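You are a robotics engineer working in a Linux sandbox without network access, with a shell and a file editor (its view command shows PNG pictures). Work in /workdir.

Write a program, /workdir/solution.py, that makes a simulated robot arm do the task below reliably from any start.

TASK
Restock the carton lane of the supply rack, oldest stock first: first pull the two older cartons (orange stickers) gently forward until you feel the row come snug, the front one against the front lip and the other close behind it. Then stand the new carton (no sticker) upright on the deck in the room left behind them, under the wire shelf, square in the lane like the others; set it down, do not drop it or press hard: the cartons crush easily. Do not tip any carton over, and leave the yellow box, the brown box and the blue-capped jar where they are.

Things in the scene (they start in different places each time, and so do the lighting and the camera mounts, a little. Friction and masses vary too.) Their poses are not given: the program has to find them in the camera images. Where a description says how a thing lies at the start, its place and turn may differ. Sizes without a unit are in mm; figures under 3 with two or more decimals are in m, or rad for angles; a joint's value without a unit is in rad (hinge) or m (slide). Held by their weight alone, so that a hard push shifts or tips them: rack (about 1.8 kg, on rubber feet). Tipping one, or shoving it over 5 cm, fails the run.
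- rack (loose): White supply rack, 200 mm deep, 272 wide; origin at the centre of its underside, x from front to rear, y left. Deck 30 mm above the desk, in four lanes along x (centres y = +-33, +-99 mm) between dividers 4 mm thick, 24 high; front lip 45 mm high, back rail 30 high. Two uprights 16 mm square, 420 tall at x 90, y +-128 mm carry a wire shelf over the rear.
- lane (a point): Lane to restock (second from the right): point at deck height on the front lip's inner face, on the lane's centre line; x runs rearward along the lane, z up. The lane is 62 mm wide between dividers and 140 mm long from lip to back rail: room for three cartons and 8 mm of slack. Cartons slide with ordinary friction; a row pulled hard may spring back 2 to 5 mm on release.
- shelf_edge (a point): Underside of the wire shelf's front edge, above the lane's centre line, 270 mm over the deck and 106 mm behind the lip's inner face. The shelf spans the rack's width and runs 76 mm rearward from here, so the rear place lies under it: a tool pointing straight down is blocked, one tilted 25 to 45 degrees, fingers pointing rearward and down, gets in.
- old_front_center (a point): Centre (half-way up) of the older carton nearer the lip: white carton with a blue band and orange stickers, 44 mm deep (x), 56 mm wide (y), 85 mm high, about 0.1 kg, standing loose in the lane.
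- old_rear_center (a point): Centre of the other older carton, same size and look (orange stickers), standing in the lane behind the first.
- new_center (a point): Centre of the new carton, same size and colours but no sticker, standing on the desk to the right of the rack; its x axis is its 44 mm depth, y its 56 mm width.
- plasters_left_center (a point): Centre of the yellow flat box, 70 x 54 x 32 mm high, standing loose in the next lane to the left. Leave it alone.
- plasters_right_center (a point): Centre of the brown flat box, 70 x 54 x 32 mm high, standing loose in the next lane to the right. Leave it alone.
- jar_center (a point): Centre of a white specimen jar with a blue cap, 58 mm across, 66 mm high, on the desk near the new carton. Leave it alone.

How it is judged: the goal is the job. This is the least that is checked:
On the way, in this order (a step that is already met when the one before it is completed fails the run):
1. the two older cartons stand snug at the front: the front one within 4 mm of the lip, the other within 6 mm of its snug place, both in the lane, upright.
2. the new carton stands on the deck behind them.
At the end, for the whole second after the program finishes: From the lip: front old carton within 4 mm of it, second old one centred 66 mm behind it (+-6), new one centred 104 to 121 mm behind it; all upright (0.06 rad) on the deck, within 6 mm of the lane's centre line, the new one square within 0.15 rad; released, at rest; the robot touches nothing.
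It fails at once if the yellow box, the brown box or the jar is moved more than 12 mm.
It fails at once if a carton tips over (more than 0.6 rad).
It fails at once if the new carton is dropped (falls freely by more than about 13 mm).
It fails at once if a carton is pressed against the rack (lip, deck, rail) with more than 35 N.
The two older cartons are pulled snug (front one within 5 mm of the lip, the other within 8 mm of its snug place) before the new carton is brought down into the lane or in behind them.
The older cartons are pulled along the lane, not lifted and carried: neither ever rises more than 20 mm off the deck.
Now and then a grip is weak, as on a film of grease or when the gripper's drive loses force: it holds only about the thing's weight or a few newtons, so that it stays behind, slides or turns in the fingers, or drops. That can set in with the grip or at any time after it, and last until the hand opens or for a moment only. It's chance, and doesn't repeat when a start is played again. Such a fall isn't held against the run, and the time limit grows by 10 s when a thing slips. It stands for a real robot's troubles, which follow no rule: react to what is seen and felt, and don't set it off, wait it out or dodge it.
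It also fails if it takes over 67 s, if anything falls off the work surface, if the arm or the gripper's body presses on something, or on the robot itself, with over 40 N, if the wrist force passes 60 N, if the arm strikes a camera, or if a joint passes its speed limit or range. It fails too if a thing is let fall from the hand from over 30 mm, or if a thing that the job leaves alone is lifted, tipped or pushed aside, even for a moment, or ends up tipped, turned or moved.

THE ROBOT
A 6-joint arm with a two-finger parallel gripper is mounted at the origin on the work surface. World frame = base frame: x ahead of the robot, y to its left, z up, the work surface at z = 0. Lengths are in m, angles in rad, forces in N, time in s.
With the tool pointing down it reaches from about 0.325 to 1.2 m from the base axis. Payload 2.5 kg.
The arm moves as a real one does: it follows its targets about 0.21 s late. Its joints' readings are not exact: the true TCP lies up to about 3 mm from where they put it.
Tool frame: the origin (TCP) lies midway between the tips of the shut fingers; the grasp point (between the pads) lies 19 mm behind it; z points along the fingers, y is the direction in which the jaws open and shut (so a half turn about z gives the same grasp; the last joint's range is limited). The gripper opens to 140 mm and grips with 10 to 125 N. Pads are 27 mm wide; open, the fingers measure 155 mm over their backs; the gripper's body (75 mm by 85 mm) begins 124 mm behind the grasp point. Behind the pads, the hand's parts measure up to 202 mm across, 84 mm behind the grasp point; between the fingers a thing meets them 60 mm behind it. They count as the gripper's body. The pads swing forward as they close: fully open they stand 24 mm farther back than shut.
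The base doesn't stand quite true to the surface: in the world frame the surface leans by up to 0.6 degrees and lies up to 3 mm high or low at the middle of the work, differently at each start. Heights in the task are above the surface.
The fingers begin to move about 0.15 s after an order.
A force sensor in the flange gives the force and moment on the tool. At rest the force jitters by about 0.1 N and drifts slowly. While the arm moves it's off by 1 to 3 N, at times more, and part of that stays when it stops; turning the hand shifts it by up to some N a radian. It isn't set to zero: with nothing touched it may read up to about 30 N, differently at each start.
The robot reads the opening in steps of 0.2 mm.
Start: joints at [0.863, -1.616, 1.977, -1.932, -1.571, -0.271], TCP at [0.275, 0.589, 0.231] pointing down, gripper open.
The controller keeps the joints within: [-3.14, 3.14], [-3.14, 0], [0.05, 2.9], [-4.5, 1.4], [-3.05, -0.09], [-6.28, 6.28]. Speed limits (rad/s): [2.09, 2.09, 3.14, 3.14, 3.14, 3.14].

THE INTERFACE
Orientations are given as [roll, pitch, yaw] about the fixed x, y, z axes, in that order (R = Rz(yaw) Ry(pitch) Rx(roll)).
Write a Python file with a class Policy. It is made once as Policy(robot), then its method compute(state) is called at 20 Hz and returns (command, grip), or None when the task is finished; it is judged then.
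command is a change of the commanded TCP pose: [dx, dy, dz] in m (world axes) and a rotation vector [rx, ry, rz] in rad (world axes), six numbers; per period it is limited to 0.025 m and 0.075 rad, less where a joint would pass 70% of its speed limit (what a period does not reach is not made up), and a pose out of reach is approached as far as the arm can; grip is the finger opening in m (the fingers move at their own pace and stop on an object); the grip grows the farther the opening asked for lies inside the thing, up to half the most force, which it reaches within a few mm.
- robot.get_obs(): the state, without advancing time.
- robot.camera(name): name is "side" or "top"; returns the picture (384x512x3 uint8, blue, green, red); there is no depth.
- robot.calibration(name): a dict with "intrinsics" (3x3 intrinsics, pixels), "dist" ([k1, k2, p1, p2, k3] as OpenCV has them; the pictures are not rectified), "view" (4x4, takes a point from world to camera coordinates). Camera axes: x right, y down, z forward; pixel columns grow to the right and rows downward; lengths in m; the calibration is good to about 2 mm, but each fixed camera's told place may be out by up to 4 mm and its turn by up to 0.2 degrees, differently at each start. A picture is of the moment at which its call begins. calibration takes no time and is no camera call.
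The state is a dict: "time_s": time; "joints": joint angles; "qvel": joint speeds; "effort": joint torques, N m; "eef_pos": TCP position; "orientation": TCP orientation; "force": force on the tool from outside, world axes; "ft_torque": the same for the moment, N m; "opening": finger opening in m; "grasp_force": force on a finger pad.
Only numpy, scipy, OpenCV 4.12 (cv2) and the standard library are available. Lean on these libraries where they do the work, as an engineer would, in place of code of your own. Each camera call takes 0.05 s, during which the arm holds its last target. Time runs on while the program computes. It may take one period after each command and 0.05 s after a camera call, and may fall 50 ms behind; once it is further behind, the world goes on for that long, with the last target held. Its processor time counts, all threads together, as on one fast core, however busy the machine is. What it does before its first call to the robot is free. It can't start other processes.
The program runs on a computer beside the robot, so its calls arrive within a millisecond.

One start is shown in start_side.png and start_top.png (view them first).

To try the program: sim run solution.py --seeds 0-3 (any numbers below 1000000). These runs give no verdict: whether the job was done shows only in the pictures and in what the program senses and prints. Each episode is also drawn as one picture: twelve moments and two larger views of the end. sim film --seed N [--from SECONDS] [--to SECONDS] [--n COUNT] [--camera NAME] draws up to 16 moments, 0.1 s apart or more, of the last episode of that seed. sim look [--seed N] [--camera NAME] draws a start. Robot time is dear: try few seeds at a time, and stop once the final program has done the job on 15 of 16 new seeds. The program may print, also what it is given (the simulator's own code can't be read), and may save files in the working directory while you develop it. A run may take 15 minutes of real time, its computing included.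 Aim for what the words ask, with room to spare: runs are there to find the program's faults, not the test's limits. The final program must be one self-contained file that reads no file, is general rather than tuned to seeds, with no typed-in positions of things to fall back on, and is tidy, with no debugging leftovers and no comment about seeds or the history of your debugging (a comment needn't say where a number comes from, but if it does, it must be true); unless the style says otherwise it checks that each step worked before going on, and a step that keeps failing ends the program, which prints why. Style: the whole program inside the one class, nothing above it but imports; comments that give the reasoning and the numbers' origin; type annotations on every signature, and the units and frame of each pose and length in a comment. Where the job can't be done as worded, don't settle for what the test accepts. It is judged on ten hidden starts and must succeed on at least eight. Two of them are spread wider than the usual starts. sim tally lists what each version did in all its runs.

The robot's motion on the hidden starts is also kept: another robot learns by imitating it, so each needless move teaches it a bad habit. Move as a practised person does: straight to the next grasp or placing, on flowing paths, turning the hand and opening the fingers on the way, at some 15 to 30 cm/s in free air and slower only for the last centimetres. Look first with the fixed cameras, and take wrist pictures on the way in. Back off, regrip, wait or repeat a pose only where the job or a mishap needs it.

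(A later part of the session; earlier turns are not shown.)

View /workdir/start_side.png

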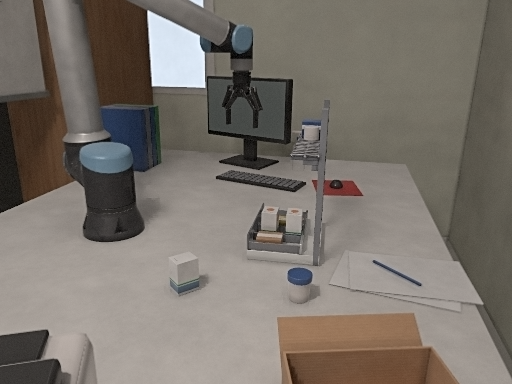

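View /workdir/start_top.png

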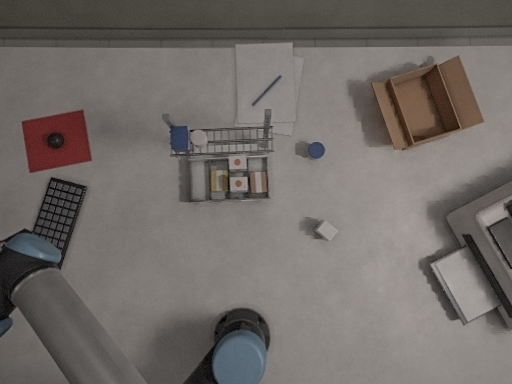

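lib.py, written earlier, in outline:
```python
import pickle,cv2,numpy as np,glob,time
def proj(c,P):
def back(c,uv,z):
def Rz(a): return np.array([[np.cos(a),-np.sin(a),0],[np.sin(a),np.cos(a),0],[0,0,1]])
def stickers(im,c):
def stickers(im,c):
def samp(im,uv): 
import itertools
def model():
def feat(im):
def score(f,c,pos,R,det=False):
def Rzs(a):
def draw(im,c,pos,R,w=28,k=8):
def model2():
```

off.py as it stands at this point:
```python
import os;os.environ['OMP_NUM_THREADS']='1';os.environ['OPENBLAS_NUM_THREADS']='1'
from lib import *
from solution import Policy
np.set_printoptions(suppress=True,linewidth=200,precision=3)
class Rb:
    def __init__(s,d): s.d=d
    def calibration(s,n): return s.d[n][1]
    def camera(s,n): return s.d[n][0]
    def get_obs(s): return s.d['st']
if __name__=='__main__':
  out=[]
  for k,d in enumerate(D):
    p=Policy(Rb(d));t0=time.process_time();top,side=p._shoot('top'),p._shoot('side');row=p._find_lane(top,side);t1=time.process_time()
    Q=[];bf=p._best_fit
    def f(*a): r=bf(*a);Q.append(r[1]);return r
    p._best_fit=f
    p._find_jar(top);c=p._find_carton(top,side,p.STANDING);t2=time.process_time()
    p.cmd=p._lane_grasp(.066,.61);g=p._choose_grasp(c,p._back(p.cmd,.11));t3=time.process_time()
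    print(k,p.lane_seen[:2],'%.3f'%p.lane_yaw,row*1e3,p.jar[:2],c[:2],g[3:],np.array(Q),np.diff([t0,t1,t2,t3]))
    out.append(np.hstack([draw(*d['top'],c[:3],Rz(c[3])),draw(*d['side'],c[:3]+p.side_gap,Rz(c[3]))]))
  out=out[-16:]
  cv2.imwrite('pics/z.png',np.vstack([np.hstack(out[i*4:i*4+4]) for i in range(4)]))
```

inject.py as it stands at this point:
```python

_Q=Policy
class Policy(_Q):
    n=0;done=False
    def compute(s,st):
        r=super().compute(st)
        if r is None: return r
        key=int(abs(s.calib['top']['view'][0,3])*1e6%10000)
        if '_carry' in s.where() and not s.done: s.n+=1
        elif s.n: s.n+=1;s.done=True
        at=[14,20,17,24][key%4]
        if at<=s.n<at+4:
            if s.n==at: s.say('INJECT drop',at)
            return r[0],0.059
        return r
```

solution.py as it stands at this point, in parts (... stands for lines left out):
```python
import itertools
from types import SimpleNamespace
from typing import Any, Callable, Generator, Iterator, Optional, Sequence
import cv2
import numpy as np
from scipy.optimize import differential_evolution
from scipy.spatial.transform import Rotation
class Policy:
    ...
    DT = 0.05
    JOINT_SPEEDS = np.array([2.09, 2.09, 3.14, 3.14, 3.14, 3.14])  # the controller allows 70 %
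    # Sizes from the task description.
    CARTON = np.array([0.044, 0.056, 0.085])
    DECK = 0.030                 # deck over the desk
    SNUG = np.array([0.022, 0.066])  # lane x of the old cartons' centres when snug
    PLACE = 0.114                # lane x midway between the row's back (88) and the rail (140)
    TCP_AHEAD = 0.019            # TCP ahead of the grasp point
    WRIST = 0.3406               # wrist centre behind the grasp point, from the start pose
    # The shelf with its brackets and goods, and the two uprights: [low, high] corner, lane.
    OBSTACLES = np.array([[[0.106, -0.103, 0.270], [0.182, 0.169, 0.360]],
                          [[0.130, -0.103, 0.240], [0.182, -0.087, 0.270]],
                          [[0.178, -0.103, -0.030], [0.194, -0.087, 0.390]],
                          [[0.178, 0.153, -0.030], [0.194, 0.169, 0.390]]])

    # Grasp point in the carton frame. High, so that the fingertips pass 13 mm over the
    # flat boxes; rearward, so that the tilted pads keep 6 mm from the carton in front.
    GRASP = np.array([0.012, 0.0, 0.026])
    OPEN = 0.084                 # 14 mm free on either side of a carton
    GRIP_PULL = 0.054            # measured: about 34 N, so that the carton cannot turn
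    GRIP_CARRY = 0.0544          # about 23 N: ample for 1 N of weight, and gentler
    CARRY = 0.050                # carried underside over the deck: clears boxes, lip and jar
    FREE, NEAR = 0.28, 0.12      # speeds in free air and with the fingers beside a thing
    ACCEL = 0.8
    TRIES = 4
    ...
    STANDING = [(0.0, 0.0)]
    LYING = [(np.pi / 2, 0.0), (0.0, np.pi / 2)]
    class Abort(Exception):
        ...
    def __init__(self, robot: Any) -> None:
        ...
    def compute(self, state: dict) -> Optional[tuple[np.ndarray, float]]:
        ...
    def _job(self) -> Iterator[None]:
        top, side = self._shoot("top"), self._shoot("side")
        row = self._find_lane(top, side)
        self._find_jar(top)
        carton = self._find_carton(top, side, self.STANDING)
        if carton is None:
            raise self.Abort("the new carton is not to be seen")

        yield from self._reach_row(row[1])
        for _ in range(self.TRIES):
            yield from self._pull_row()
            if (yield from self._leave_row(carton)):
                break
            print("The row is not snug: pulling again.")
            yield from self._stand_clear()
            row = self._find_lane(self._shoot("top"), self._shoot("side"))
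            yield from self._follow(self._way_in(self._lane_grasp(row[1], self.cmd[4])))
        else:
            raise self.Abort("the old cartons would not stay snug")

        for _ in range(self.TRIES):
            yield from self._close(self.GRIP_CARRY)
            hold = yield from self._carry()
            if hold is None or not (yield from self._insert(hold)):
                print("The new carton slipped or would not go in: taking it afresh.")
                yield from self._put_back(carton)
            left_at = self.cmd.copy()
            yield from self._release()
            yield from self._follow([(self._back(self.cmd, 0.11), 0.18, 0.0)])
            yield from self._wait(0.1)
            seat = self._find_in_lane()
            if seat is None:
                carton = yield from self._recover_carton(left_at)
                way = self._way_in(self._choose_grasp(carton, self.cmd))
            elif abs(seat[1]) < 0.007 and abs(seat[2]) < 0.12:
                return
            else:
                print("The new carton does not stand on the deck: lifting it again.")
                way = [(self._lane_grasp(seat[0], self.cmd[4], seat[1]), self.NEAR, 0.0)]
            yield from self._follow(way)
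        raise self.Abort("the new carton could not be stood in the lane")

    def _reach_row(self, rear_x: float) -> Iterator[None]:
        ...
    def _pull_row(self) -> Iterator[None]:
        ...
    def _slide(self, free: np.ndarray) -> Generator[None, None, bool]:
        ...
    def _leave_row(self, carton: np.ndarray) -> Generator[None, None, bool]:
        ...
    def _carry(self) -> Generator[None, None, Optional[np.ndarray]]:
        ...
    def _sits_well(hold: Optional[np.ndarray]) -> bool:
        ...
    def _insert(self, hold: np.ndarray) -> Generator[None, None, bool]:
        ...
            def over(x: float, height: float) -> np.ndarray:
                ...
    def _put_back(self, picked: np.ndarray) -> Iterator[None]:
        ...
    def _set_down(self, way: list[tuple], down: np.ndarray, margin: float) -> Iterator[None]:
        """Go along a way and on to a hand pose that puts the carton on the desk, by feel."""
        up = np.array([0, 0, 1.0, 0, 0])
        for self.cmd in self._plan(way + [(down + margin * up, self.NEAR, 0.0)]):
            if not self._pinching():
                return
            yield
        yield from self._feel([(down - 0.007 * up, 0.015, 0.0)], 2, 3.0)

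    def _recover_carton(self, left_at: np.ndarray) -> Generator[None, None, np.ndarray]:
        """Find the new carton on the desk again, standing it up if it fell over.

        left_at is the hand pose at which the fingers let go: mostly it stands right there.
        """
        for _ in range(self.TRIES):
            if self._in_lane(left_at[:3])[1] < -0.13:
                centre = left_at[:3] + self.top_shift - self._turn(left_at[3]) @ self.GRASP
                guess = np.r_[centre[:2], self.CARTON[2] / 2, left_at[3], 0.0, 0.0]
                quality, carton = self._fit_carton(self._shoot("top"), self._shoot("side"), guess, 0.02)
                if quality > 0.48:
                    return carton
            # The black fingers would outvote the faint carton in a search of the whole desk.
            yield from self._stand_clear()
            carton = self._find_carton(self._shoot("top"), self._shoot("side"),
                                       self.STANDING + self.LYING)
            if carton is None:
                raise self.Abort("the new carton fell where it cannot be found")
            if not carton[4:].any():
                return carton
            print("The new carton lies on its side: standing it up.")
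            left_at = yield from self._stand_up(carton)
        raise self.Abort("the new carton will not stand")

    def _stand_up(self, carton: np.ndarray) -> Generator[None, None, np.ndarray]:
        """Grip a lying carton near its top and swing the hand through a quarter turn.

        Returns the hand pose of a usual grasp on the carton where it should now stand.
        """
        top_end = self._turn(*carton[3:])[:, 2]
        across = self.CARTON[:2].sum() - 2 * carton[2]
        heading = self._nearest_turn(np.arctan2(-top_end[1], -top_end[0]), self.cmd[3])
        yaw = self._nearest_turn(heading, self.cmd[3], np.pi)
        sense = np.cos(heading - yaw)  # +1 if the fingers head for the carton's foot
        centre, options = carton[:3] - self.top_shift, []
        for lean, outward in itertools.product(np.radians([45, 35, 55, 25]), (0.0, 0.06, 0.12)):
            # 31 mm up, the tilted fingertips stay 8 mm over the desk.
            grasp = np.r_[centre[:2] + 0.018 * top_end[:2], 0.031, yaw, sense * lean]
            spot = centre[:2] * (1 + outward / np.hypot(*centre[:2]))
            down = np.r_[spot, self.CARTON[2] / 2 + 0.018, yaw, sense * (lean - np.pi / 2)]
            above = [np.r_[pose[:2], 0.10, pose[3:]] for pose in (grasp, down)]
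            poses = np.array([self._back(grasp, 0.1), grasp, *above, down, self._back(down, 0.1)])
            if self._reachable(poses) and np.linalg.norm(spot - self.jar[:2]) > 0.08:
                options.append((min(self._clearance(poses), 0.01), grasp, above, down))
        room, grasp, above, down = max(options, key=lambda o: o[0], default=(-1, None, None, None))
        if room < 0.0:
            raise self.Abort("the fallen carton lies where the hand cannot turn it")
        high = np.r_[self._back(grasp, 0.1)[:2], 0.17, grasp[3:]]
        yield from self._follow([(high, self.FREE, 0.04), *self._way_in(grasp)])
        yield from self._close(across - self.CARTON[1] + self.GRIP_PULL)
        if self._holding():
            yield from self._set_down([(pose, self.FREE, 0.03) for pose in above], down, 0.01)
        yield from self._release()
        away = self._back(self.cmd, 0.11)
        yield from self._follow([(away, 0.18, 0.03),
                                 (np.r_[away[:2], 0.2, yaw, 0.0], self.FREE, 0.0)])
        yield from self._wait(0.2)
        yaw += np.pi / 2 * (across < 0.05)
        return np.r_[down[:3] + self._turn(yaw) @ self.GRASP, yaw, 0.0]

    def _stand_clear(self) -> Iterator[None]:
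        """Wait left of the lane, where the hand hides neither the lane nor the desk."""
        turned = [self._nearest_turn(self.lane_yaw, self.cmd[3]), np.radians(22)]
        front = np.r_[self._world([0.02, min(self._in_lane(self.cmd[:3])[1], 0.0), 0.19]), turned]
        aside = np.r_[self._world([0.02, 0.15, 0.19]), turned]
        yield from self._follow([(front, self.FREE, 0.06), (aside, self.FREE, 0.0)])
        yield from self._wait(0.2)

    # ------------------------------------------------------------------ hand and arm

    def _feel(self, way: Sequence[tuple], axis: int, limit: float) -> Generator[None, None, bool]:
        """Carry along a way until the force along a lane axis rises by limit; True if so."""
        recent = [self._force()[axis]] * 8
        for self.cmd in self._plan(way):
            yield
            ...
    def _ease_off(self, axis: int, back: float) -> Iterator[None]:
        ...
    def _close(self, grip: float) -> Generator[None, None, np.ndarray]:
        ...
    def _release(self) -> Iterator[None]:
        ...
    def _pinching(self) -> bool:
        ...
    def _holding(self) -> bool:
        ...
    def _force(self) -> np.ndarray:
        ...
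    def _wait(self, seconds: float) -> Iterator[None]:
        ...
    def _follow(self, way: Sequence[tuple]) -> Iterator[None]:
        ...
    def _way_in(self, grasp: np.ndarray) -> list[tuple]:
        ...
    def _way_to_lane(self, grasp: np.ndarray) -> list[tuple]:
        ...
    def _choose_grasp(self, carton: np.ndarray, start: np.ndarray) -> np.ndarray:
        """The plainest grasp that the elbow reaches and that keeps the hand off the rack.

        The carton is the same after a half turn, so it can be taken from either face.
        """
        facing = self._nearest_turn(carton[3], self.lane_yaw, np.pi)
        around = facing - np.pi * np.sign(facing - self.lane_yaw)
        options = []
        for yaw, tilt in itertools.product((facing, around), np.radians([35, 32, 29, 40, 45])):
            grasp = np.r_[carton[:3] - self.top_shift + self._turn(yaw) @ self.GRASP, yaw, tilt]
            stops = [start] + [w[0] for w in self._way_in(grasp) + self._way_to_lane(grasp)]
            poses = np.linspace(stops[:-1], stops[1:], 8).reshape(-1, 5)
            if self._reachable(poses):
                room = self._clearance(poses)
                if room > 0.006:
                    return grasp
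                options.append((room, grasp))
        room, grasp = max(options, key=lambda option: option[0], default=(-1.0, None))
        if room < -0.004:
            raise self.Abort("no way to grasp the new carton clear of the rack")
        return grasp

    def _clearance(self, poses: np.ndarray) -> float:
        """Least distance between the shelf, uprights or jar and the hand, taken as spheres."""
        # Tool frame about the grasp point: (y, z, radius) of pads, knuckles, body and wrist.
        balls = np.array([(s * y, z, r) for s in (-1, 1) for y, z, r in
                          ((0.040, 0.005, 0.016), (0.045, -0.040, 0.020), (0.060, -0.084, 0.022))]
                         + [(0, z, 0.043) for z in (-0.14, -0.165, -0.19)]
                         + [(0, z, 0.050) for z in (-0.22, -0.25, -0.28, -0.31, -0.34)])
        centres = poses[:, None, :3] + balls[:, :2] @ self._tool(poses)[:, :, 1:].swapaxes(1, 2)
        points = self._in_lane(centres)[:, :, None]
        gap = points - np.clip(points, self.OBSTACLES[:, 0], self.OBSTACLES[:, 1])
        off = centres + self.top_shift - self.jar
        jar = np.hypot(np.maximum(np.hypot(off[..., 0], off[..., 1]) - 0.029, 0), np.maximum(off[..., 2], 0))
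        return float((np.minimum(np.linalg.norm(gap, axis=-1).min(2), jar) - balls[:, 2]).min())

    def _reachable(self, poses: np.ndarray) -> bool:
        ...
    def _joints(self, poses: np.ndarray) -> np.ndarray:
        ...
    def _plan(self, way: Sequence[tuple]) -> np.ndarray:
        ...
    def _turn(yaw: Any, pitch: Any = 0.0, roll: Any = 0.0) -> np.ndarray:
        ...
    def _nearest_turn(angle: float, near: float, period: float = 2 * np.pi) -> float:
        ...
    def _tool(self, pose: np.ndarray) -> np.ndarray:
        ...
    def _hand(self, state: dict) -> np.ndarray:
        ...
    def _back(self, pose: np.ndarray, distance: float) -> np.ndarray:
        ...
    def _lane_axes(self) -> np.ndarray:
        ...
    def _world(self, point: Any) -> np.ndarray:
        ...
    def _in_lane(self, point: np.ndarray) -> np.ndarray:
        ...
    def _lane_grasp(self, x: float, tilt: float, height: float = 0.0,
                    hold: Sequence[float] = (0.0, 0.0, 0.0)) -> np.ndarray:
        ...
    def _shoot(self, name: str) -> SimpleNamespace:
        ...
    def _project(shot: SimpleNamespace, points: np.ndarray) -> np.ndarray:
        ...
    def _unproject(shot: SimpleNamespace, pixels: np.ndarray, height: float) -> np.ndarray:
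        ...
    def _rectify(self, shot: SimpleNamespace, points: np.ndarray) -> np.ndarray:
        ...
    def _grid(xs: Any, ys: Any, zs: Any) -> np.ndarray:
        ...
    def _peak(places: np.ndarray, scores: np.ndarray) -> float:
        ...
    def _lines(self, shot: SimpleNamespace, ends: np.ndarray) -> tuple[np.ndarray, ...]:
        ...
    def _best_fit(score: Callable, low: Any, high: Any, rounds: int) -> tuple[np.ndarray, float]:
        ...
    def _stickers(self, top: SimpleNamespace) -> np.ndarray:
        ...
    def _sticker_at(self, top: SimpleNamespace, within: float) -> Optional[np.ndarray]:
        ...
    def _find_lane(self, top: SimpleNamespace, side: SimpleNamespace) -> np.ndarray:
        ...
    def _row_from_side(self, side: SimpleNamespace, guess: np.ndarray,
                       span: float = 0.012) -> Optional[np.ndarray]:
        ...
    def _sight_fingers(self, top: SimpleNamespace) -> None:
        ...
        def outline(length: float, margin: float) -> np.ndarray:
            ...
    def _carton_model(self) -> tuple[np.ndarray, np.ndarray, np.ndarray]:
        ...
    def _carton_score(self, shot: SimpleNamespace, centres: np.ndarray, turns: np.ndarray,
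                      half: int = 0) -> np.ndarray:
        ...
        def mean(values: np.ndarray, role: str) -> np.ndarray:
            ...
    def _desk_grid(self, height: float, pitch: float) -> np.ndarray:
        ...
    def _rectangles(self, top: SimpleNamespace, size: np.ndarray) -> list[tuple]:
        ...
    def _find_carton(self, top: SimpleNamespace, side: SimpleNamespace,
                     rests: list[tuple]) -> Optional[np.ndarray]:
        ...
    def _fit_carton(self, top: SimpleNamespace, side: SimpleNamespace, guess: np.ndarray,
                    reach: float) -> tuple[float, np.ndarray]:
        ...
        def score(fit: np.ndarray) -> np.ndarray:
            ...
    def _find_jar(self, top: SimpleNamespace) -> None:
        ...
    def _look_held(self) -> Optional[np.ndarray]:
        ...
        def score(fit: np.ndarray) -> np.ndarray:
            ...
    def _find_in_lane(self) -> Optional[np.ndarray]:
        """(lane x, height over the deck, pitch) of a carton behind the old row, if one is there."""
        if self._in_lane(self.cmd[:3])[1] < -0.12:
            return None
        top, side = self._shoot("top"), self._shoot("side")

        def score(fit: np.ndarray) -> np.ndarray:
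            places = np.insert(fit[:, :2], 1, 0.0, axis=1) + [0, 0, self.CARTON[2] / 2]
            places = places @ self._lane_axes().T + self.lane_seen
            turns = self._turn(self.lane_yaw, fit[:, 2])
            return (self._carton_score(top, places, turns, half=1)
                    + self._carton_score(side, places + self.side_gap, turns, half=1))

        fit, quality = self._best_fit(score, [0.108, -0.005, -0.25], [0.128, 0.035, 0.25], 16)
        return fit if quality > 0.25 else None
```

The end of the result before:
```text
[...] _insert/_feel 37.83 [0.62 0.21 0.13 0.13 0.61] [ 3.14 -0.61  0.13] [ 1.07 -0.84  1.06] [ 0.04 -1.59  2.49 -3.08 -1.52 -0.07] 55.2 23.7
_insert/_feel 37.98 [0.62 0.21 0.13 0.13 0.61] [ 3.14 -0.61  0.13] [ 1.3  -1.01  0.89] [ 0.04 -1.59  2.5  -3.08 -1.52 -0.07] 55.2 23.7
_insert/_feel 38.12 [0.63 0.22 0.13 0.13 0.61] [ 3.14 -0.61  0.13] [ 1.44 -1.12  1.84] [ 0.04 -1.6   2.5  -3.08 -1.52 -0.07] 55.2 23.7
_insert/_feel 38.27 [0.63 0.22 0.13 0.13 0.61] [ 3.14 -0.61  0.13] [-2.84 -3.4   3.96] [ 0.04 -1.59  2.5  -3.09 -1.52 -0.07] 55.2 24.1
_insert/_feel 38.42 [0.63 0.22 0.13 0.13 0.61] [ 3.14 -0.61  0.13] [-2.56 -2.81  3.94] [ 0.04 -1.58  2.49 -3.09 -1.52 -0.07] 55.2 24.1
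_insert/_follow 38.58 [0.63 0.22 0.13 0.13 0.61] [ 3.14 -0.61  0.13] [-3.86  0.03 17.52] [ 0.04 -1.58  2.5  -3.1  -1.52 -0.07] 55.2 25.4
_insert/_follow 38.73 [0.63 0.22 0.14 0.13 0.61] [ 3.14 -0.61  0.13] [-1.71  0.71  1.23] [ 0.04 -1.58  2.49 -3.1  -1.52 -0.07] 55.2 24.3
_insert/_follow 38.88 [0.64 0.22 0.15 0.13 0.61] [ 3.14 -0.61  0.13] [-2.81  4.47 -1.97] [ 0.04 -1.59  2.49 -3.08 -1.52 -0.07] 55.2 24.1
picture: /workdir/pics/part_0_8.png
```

```bash
cd /workdir; python3 - <<'E'
import pickle,numpy as np,cv2
from lib import Rz,proj
np.set_printoptions(suppress=True,linewidth=200,precision=2)
d=pickle.load(open('logs/6899.pk','rb'));a=d['a'];R=Rz(a['lane_yaw']);L=d['L']
for (w,st,c,g),(_,s0,_,_) in zip(L[1:],L):
    if st['time_s']<37 and np.abs(st['force']-s0['force']).max()>3.5: print(w[-30:],'%.2f'%st['time_s'],(st['eef_pos']+a['top_shift']-a['lane_seen'])@R*1e3,c[3:],(st['force']-s0['force'])@R)
print([(p[0],round(p[1]['time_s'],1)) for p in d['pics']])
E
sim film --seed 8 --from 35.6 --to 36.7 --n 6; sim film --seed 8 --from 5 --to 35 --n 12 --camera top
```

```text
_pull_row/_close 3.99 [118.3   -2.38  53.35] [0.13 0.61] [-1.34  0.29  3.9 ]
_close 9.89 [-183.77 -570.64   23.33] [-0.79  0.61] [-0.85  1.12  3.64]
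_carry 10.04 [-183.61 -570.91   23.47] [-0.79  0.61] [ 0.59 -0.94 -3.89]
_carry 10.09 [-183.7  -570.68   23.66] [-0.79  0.61] [ 0.39 -1.12 -5.03]
cover_carton/_stand_up/_follow 18.12 [  59.24 -129.81  146.68] [-0.03 -0.32] [-9.19  2.73  1.45]
cover_carton/_stand_up/_follow 18.27 [  63.25 -167.05  143.73] [-0.05 -0.4 ] [ 3.82  0.15 -1.13]
ver_carton/_stand_up/_set_down 20.88 [  24.86 -400.29  -12.03] [-0.14 -0.79] [-0.27 -0.6  -3.83]
down/_feel/_ease_off/_ease_off 23.68 [  33.17 -402.44   20.43] [-0.14  0.79] [-1.71  2.52 10.47]
over_carton/_stand_up/_release 23.73 [  33.53 -402.68   20.3 ] [-0.14  0.79] [-1.51  0.75  8.07]
over_carton/_stand_up/_release 23.82 [  33.75 -402.9    20.37] [-0.14  0.79] [ 2.48 -1.83 -7.11]
over_carton/_stand_up/_release 23.88 [  33.61 -402.87   20.45] [-0.14  0.79] [ 1.79 -2.05 -6.68]
cover_carton/_stand_up/_follow 23.93 [  33.32 -402.65   20.29] [-0.14  0.79] [-1.33  0.8  -4.18]
_close 33.48 [  36.65 -379.2    23.27] [1.42 0.61] [-1.9  -0.32  5.06]
_carry 33.52 [  36.77 -379.26   23.38] [1.42 0.61] [-0.88  0.34  3.72]
_carry 33.62 [  36.78 -379.24   23.43] [1.42 0.61] [ 2.21 -0.7  -5.37]
_carry 33.67 [  36.65 -379.08   23.7 ] [1.42 0.61] [ 1.23  0.72 -6.21]
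_carry 36.17 [141.87 -56.54 105.01] [0.13 0.61] [  1.7  -20.99  11.52]
_carry 36.23 [142.87 -47.44 105.88] [0.13 0.61] [ 0.64  6.2  -0.42]
_carry 36.27 [142.78 -37.57 105.41] [0.13 0.61] [-1.05  5.9  -4.12]
[('top', 0.0), ('side', 0.1)]
picture: /workdir/pics/part_1_8.png
picture: /workdir/pics/part_2_8.png
```

```bash
cd /workdir; cat > e3.py <<'E'
exec(open('ed.py').read())
cut("    # The shelf with","    # Grasp point in","""    # The rack's tray, shelf with its goods, bracket and uprights: [low, high] corner, lane.
    OBSTACLES = np.array([[[-0.004, -0.103, -0.030], [0.144, 0.169, 0.035]],
                          [[0.106, -0.103, 0.270], [0.182, 0.169, 0.360]],
                          [[0.130, -0.103, 0.240], [0.182, -0.087, 0.270]],
                          [[0.178, -0.103, -0.030], [0.194, -0.087, 0.390]],
                          [[0.178, 0.153, -0.030], [0.194, 0.169, 0.390]]])

""")
cut("        centre, options = carton[:3]","        yaw += np.pi / 2 * (across",'''        centre, options = carton[:3] - self.top_shift, []
        # Get past the rack before leaning the hand over, and swing where there is room.
        past = np.r_[self._world([0.02, -0.26, 0.19]), self.cmd[3:]]
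        moves = self._grid([0.0, 0.06, 0.12], [0.0, -0.08, -0.16], 0.0).reshape(-1, 3)
        for lean, move in itertools.product(np.radians([45, 35, 55, 27]), moves):
            # 31 mm up, the tilted fingertips stay 8 mm over the desk.
            grasp = np.r_[centre[:2] + 0.018 * top_end[:2], 0.031, yaw, sense * lean]
            spot = (centre + self._lane_axes() @ move)[:2]
            down = np.r_[spot, self.CARTON[2] / 2 + 0.018, yaw, sense * (lean - np.pi / 2)]
            above = [np.r_[pose[:2], 0.09, pose[3:]] for pose in (grasp, down)]
            way_in = [past, self._back(grasp, 0.13), grasp]
            way_out = [self._back(down, 0.11), np.r_[self._back(down, 0.11)[:2], 0.2, yaw, 0.0]]
            if np.linalg.norm(np.linspace(centre[:2], spot, 5) - self.jar[:2], axis=1).min() > 0.07:
                room = self._room([*way_in, *above, down, *way_out])
                options.append((min(room, 0.01), way_in, above, down, way_out))
        if not options or max(option[0] for option in options) < 0.0:
            raise self.Abort("the fallen carton lies where the hand cannot turn it")
        _, way_in, above, down, way_out = max(options, key=lambda option: option[0])
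        yield from self._follow(list(zip(way_in, (self.FREE, self.FREE, self.NEAR), (0.04, 0.03, 0.0))))
        yield from self._close(across - self.CARTON[1] + self.GRIP_PULL)
        if self._holding():
            yield from self._set_down([(pose, self.FREE, 0.02) for pose in above], down, 0.009)
        yield from self._release()
        if self.cmd[4] * down[4] < 0:  # lost before the swing: leave the way the hand came
            way_out = way_in[1::-1]
        yield from self._follow([(way_out[0], 0.18, 0.03), (way_out[1], self.FREE, 0.0)])
        yield from self._wait(0.2)
''')
rep("yield from self._feel([(down - 0.007 * up, 0.015, 0.0)], 2, 3.0)","yield from self._feel([(down - 0.007 * up, 0.012, 0.0)], 2, 3.0)")
cut("    def _stand_clear","    # ------------------------------------------------------------------ hand and arm",'''    def _stand_clear(self, aside: float) -> Iterator[None]:
        """Hold the hand over the rack's front, at lane y = aside, out of the cameras' way."""
        turned = [self._nearest_turn(self.lane_yaw, self.cmd[3]), np.radians(22)]
        front, clear = (np.r_[self._world([0.02, y, 0.19]), turned]
                        for y in (min(self._in_lane(self.cmd[:3])[1], 0.0), aside))
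        yield from self._follow([(front, self.FREE, 0.06), (clear, self.FREE, 0.0)])
        yield from self._wait(0.2)

''')
rep("yield from self._stand_clear()\n            row","yield from self._stand_clear(0.15)\n            row")
rep("yield from self._stand_clear()\n            carton","yield from self._stand_clear(0.03)\n            carton")
rep("guess, 0.02)\n                if quality > 0.48","guess, 0.012)\n                if quality > 0.5")
cut("            stops = [start] +","        if room < -0.004",'''            way = self._way_in(grasp) + self._way_to_lane(grasp)
            options.append((self._room([start] + [pose for pose, _, _ in way]), grasp))
            if options[-1][0] > 0.006:
                break
        room, grasp = max(options, key=lambda option: option[0])
''')
rep('''    def _clearance(self''','''    def _room(self, stops: Sequence[np.ndarray]) -> float:
        """The hand's least clearance on straight legs between poses; -1 if out of reach."""
        poses = np.linspace(stops[:-1], stops[1:], 10).reshape(-1, 5)
        return self._clearance(poses) if self._reachable(poses) else -1.0

    def _clearance(self''')
rep("between the shelf, uprights or jar and","between the rack or the jar and")
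save()
E
python3 e3.py; cat > off3.py <<'E'
from off import *
import itertools
for f in sorted(glob.glob('logs/*.pk')):
    d=pickle.load(open(f,'rb'));P=d['pics']
    for (n,st,im),(n2,st2,im2) in zip(P[2:],P[3:]):
        if n=='top' and n2=='side' and st2['time_s']-st['time_s']<.12:
            p=Policy(Rb({'st':st,'side':(im2,d['calib']['side']),'top':(im,d['calib']['top'])}));p.__dict__.update(d['a']);y=p._in_lane(p.cmd[:3])[1]
            p.cmd[:3]=p._world([0,0,.2]);Q=[];bf=p._best_fit
            def g(*a): r=bf(*a);Q.append(r);return r
            p._best_fit=g;p._find_in_lane();print(f[5:9],'%.1f y=%.2f'%(st['time_s'],y),Q[0][0]*1e3,'%.2f'%Q[0][1],'LAST' if im2 is P[-1][2] else '')
# feasibility sweep
rng=np.random.default_rng(0);bad=0;from collections import Counter;C=Counter()
for i in range(1500):
    p=Policy(Rb(D[0]));p.lane_yaw=rng.uniform(-.25,.25);p.lane_seen=np.array([rng.uniform(.39,.58),rng.uniform(-.11,.24),.03]);p.jar=np.array([9.,9,.066])
    x=rng.uniform(.31,.72);y=rng.uniform(-.45,-.17);c=np.array([x,y,.0425,rng.uniform(-1.1,.4),0,0])
    l=p._in_lane(c[:3])
    if l[1]>-.175 or np.hypot(x,y)<.41: continue
    for t in np.radians([35,32,29,26]):
        pl=p._lane_grasp(.058,t)
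        if p._reachable(np.array([pl,p._back(pl,.11)])):break
    p.cmd=p._lane_grasp(.066,t)
    try: g=p._choose_grasp(c,p._back(p.cmd,.11));C[(round(np.degrees(g[4])),abs(g[3]-p.lane_yaw)>1.6)]+=1
    except p.Abort: C['abort']+=1;print(p.lane_seen[:2],'%.2f'%p.lane_yaw,c[[0,1,3]],l[:2],round(np.degrees(t)))
print(C)
d=pickle.load(open('logs/2765.pk','rb'));p=Policy(Rb(D[6]));p.__dict__.update(d['a']);p.jar=np.array([.621,-.3,.066]);p.cmd=np.r_[p._world([.02,.03,.19]),p.lane_yaw,.38]
ok=0
for a in np.arange(0,6.28,.3):
  o=[]
  for y in(-.106,-.15,-.2):
    try: next(p._stand_up(np.array([.55,y,.028,a,0,np.pi/2])));o.append(1)
    except p.Abort: o.append(0)
    p.cmd=np.r_[p._world([.02,.03,.19]),p.lane_yaw,.38]
  print(o,end='')
E
python3 off3.py
```

```text
0486 17.7 y=-0.00 [113.787  -1.93  -40.366] 0.56 LAST
2198 12.2 y=-0.16 [ 117.528    4.99  -248.783] 0.31 
2198 14.4 y=0.15 [ 108.165    2.052 -201.547] 0.25 
2198 24.0 y=-0.00 [112.432  -1.439  29.738] 0.62 LAST
2618 20.0 y=0.00 [116.836  -0.246 -27.32 ] 0.46 LAST
2629 16.8 y=-0.00 [114.204  -1.392 -13.595] 0.62 LAST
2765 12.4 y=-0.21 [126.865  18.194 241.734] 0.28 
2765 14.7 y=0.15 [127.387  16.569 240.738] 0.29 LAST
3040 16.2 y=-0.00 [110.187  -3.483  56.17 ] 0.59 LAST
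5732 16.5 y=-0.00 [115.42   -0.578   5.665] 0.69 LAST
5860 11.6 y=-0.14 [112.183  -4.828 176.13 ] 0.36 
5860 19.6 y=-0.00 [112.414  -1.646  13.425] 0.78 LAST
7246 16.6 y=-0.00 [115.134  -0.714  -1.391] 0.60 LAST
7329 15.4 y=-0.00 [115.333   1.482 -39.338] 0.63 LAST
8012 17.6 y=0.00 [109.817  -0.089 -13.918] 0.47 LAST
[ 0.44  -0.084] -0.05 [ 0.709 -0.29  -0.596] [ 0.278 -0.193] 35
[0.408 0.083] -0.24 [ 0.717 -0.217  0.349] [ 0.372 -0.217] 35
[0.393 0.07 ] -0.15 [ 0.353 -0.268  0.327] [ 0.011 -0.34 ] 35
Counter({(35, np.False_): 1224, (35, np.True_): 53, (32, np.False_): 37, (29, np.False_): 33, (45, np.False_): 6, 'abort': 3, (40, np.False_): 2, (45, np.True_): 1})
[1, 1, 1][1, 1, 1][1, 1, 1][1, 1, 1][0, 1, 1][0, 1, 1][0, 0, 1][0, 0, 0][0, 0, 0][0, 0, 0][0, 0, 0][0, 1, 1][0, 1, 1][0, 1, 1][0, 1, 1][0, 1, 1][0, 1, 1][1, 1, 1][0, 1, 1][0, 0, 1][0, 0, 0]
```

```bash
cd /workdir; cat > e4.py <<'E'
exec(open('ed.py').read())
rep("""        return fit if quality > 0.25 else None
""","""        # Measured: a carton scores 0.45 and more, the empty place up to 0.36 for a wry one.
        return fit if quality > (0.32 if self._seated(fit) else 0.42) else None

    @staticmethod
    def _seated(seat: np.ndarray) -> bool:
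        \"\"\"Whether a seat is upright on the deck, within the pictures' scatter.\"\"\"
        return abs(seat[1]) < 0.007 and abs(seat[2]) < 0.12
""")
rep("elif abs(seat[1]) < 0.007 and abs(seat[2]) < 0.12:","elif self._seated(seat):")
save()
E
python3 e4.py; cat > inject.py <<'E'

_Q=Policy
class Policy(_Q):
    n=0
    @property
    def key(s): return int(abs(s.calib['top']['view'][0,3])*1e6%10000)
    def _sight_fingers(s,t):
        if s.key!=2618: super()._sight_fingers(t)
    def _room(s,stops):
        r=super()._room(stops)
        if s.key==5732 and abs(stops[2][3]-s.lane_yaw)<1.6: return -1
        if s.key==7329 and abs(stops[2][4]-.506)>.01: return -1
        return r
    g=None;off=False
    def compute(s,st):
        real=st['grasp_force']
        if s.g is not None and not s.off: st=dict(st,grasp_force=23. if real>.05 else 0.,opening=min(st['opening'],.0554))
        r=super().compute(st)
        if r is None: return r
        if '_carry' in s.where() or s.n: s.n+=1
        at={2629:53,6899:24}.get(s.key,1e9)
        if at<=s.n<at+4:
            if s.n==at: s.say('INJECT drop',s.where())
            return r[0],0.059
        if s.key==486 and s.n>14 and not s.off:
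            if s.grip>.06: s.off=True
            else:
                s.g=(s.g or .0548)+np.clip((real-1.0)*8e-6,-1e-5,6e-5)
                if s.n%4==0: s.say('weak',round(real,2),round(s.g*1e3,3))
                return r[0],s.g
        return r
E
cat solution.py devtail.py inject.py > dev2.py; (sim run dev2.py --seeds 0-4; sim run dev2.py --seeds 8-8 --film) | grep -v "0.00 row\|0.00 carton"
```

```text
seed 0: ran (16.95 s, 0.25 s of it while the program computed)
  peaks (forces smoothed over 0.04 s; joint_speed as a share of its limit): {'wrist_N': 8.38, 'joint_speed': 0.43}
  printed:
    2.45 fingers [0.5 4.5 0. ]
    4.65 sticker (array([105.9,  -0.8,  85. ]), array([ 11.8,   0.8, -15.8]))
    5.45 sticker (array([96.5,  0. , 85. ]), array([  9. ,  -0. , -15.7]))
    The old carton slipped or jammed: gripping it again.
    6.15 sticker (array([97.3,  0.1, 85. ]), array([ 11.3,  -0.1, -16.3]))
    7.65 contact 0 [76.6  0.  69.1]
    7.90 grasp [0.461, -0.394, 0.068, -0.314, 0.611]
    8.65 row [22.4 66.6] gap [-5.8  0.9  3.4]
    11.80 held [ 3.1 -5.3  0. ] 0.41 []
    12.95 held [ 3.7 -5.3  0. ] 0.37 []
    13.85 held [ 3.9 -4.7  0. ] 0.43 []
    14.15 INJECT drop _insert/_feel
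    15.55 seat [([112.5, -2.1, 24.3], 0.68)]
    15.55 END 2629 track err [ 5.4 -1.  -6.8]
seed 1: ran (23.41 s, 0.26 s of it while the program computed)
  peaks (forces smoothed over 0.04 s; joint_speed as a share of its limit): {'wrist_N': 25.38, 'joint_speed': 0.42}
  printed:
    4.21 sticker (array([107.8,   7.4,  85. ]), array([  9.9,  -8.7, -14.9]))
    4.46 contact 0 [116.4   7.2  70.2]
    5.01 sticker (array([103.9,   5.9,  85. ]), array([ 13. ,   0.3, -15.6]))
    The old carton slipped or jammed: gripping it again.
    5.86 sticker (array([104.3,   0.3,  85. ]), array([ 11.7,   0. , -16.3]))
    7.46 contact 0 [77.4  0.2 69.4]
    7.71 grasp [0.482, -0.339, 0.068, -0.312, 0.611]
    8.46 row [21.1 65.7] gap [ 4.8  0.9 -5.4]
    12.16 held [ 2.1 -4.7  0. ] 0.41 []
    14.01 held [6.7 0.  0. ] 0.35 [([5.7, -0.6, -85.6], 0.35)]
    14.96 held [ 1.3 -0.7  0. ] 0.44 []
    16.06 contact 0 [117.   -0.  106.6]
    17.01 contact 2 [120.6   0.   91.4]
    Something is in the way: lifting and trying again.
    17.56 held [ 2.7 -0.7  0. ] 0.36 []
    18.76 contact 0 [117.1   2.5 106.5]
    20.81 contact 2 [120.7   2.5  67.8]
    22.01 seat [([115.7, 0.2, -32.0], 0.52)]
    22.01 END 2618 track err [ 5.4  1.  -6.9]
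seed 2: ran (7.56 s, 0.26 s of it while the program computed)
  peaks (forces smoothed over 0.04 s; joint_speed as a share of its limit): {'wrist_N': 7.57, 'joint_speed': 0.43}
  printed:
    2.41 fingers [0.5 4.  0. ]
    4.61 sticker (array([100.7,  -0.5,  85. ]), array([ 11.9,   0.5, -15.9]))
    6.01 contact 0 [78.9 -0.  69.5]
    Stopped: no way to grasp the new carton clear of the rack
    6.26 END 5732 track err [-0.5  0.   0.2]
seed 3: ran (16.7 s, 0.25 s of it while the program computed)
  peaks (forces smoothed over 0.04 s; joint_speed as a share of its limit): {'wrist_N': 12.66, 'joint_speed': 0.38}
  printed:
    2.15 fingers [-3.  0.  0.]
    4.40 sticker (array([112. ,  -0.7,  85. ]), array([ 11.8,   0.7, -16.1]))
    6.00 contact 0 [79.1  0.  69.3]
    6.25 grasp [0.667, -0.198, 0.068, -0.198, 0.506]
    7.00 row [24.3 67.3] gap [ 1.2  0.1 -4.8]
    9.80 held [-1.9  2.7  0. ] 0.51 []
    10.50 held [-2.   1.3  0. ] 0.44 []
    11.45 held [ 0.7 -0.7  0. ] 0.45 []
    12.40 contact 0 [123.3  -0.  106.5]
    14.10 contact 2 [126.9   0.   70.1]
    15.30 seat [([114.6, 1.9, -0.4], 0.61)]
    15.30 END 7329 track err [ 4.7  0.1 -7.4]
seed 4: ran (25.73 s, 0.28 s of it while the program computed)
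  peaks (forces smoothed over 0.04 s; joint_speed as a share of its limit): {'wrist_N': 8.97, 'joint_speed': 0.39}
  printed:
    2.48 fingers [-5.  1.  0.]
    4.68 sticker (array([112.8,  -0.3,  85. ]), array([ 11.1,   0.3, -16.1]))
    6.58 contact 0 [76.  -0.1 69.7]
    6.83 grasp [0.588, -0.407, 0.068, -1.004, 0.611]
    7.58 row [21.  65.8] gap [-1.5  0.2  3.2]
    10.83 held [ 1.3 -0.7  0. ] 0.31 [([3.5, -1.0, -42.1], 0.31)]
    11.23 weak 26.19 54.92
    11.43 weak 26.16 55.16
    11.63 weak 25.08 55.4
    11.83 weak 19.26 55.64
    12.03 weak 13.8 55.88
    12.13 held [ 1.1 -1.3  0. ] 0.39 []
    12.28 weak 7.63 56.113
    12.48 weak 4.51 56.274
    12.68 weak 2.06 56.33
    The new carton slipped or would not go in: taking it afresh.
    12.88 weak 0.0 56.337
    13.08 held [  2.6 -12.    0. ] 0.43 [([4.1, -12.2, 53.3], 0.43)]
    13.08 weak 3.06 56.382
    13.33 weak 2.05 56.435
    13.53 weak 0.18 56.418
    13.73 weak 1.56 56.433
    13.93 weak 1.54 56.45
    14.13 weak 1.37 56.465
    14.33 weak 1.28 56.475
    14.53 weak 1.23 56.483
    14.73 weak 1.19 56.489
    14.93 weak 1.16 56.495
    15.13 weak 0.95 56.498
    15.33 contact 2 [ 131.8 -192.4   59.9]
    15.33 weak 0.59 56.477
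    16.53 seat []
    16.53 hint 0.57 [0.6, -0.195, 0.042, -0.025, 0.0, 0.0]
    16.53 grasp [0.617, -0.196, 0.068, -0.025, 0.611]
    18.73 held [ 3.9 -2.   0. ] 0.33 [([8.4, -2.7, 83.8], 0.33)]
    19.13 held [ 5.9 -2.7  0. ] 0.36 []
    20.08 held [ 5.2 -2.7  0. ] 0.41 []
    21.08 contact 0 [116.4   0.  109.3]
    23.13 contact 2 [119.8   0.   69.6]
    24.33 seat [([113.0, -2.2, -0.2], 0.64)]
    24.33 END 0486 track err [ 5.4 -0.8 -6.8]
seed 0 drawn, picture: /workdir/pics/film_42_0.png
seed 1 drawn, picture: /workdir/pics/film_42_1.png
seed 2 drawn, picture: /workdir/pics/film_42_2.png
seed 3 drawn, picture: /workdir/pics/film_42_3.png
seed 4 drawn, picture: /workdir/pics/film_42_4.png
5 run
seed 8: ran (48.38 s, 1.68 s of it while the program computed)
  peaks (forces smoothed over 0.04 s; joint_speed as a share of its limit): {'wrist_N': 17.22, 'joint_speed': 0.56}
  printed:
    1.84 fingers [-5.   1.5  0. ]
    4.04 sticker (array([97. , -2.4, 85. ]), array([ 10.6,   2.4, -16. ]))
    5.44 contact 0 [77.2 -0.  69.6]
    5.69 grasp [0.397, -0.38, 0.068, -0.792, 0.611]
    6.44 row [23.3 66.6] gap [-2.  -0.3 -3.1]
    10.34 held [ 2.2 -2.   0. ] 0.38 []
    11.14 INJECT drop _carry
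    The new carton slipped or would not go in: taking it afresh.
    12.69 seat []
    12.69 hint 0.19 [0.491, -0.178, 0.042, -0.192, 0.0, 0.0]
    15.44 carton [0.58, -0.193, 0.028, 1.432, 0.0, 1.571] [0.26, 0.23, 0.44, 0.39, 0.26, 0.67, 0.54, 0.09, 0.79, 0.36, 0.28, 0.19] jar [ 613.7 -359.2   66. ]
    The new carton lies on its side: standing it up.
    23.32 contact 2 [  20.  -398.9   33.8]
    25.38 hint 0.37 [0.592, -0.195, 0.042, 1.641, 0.0, 0.0]
    27.98 carton [0.583, -0.18, 0.042, 1.638, 0.0, 0.0] [0.41, 0.4, 0.23, 0.22, 0.13, 0.27, 0.15, 0.25, 0.27, 0.19, 0.31, 0.17] jar [ 613.7 -359.2   66. ]
    27.98 grasp [0.587, -0.167, 0.068, 1.638, 0.611]
    32.77 held [ 0.2 -8.7  0. ] 0.4 []
    34.38 held [-9.4  5.3  0. ] 0.33 [([-10.5, 5.1, -17.8], 0.33)]
    35.33 held [-12.   0.   0.] 0.38 [([-14.9, 2.7, -221.9], 0.38)]
    The new carton slipped or would not go in: taking it afresh.
    35.58 held [-11.3   6.    0. ] 0.41 [([-17.9, 2.2, -230.9], 0.41)]
    38.02 contact 2 [ 108.5 -191.8   39.1]
    39.23 seat []
    39.23 hint 0.56 [0.62, 0.021, 0.042, 0.059, 0.0, 0.0]
    39.23 grasp [0.636, 0.023, 0.068, 0.059, 0.611]
    41.38 held [ 2.  -0.7  0. ] 0.36 []
    41.77 held [-0.7 -0.7  0. ] 0.31 [([-4.5, 1.6, -231.3], 0.31)]
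    42.73 held [ 1.4 -1.4  0. ] 0.41 []
    43.88 contact 0 [119.9   0.  107. ]
    45.77 contact 2 [123.3   0.   69.3]
    46.98 seat [([113.8, -4.2, -17.3], 0.61)]
    46.98 END 6899 track err [ 5.4  0.7 -6.9]
seed 8 drawn, picture: /workdir/pics/film_43_8.png
1 run
```

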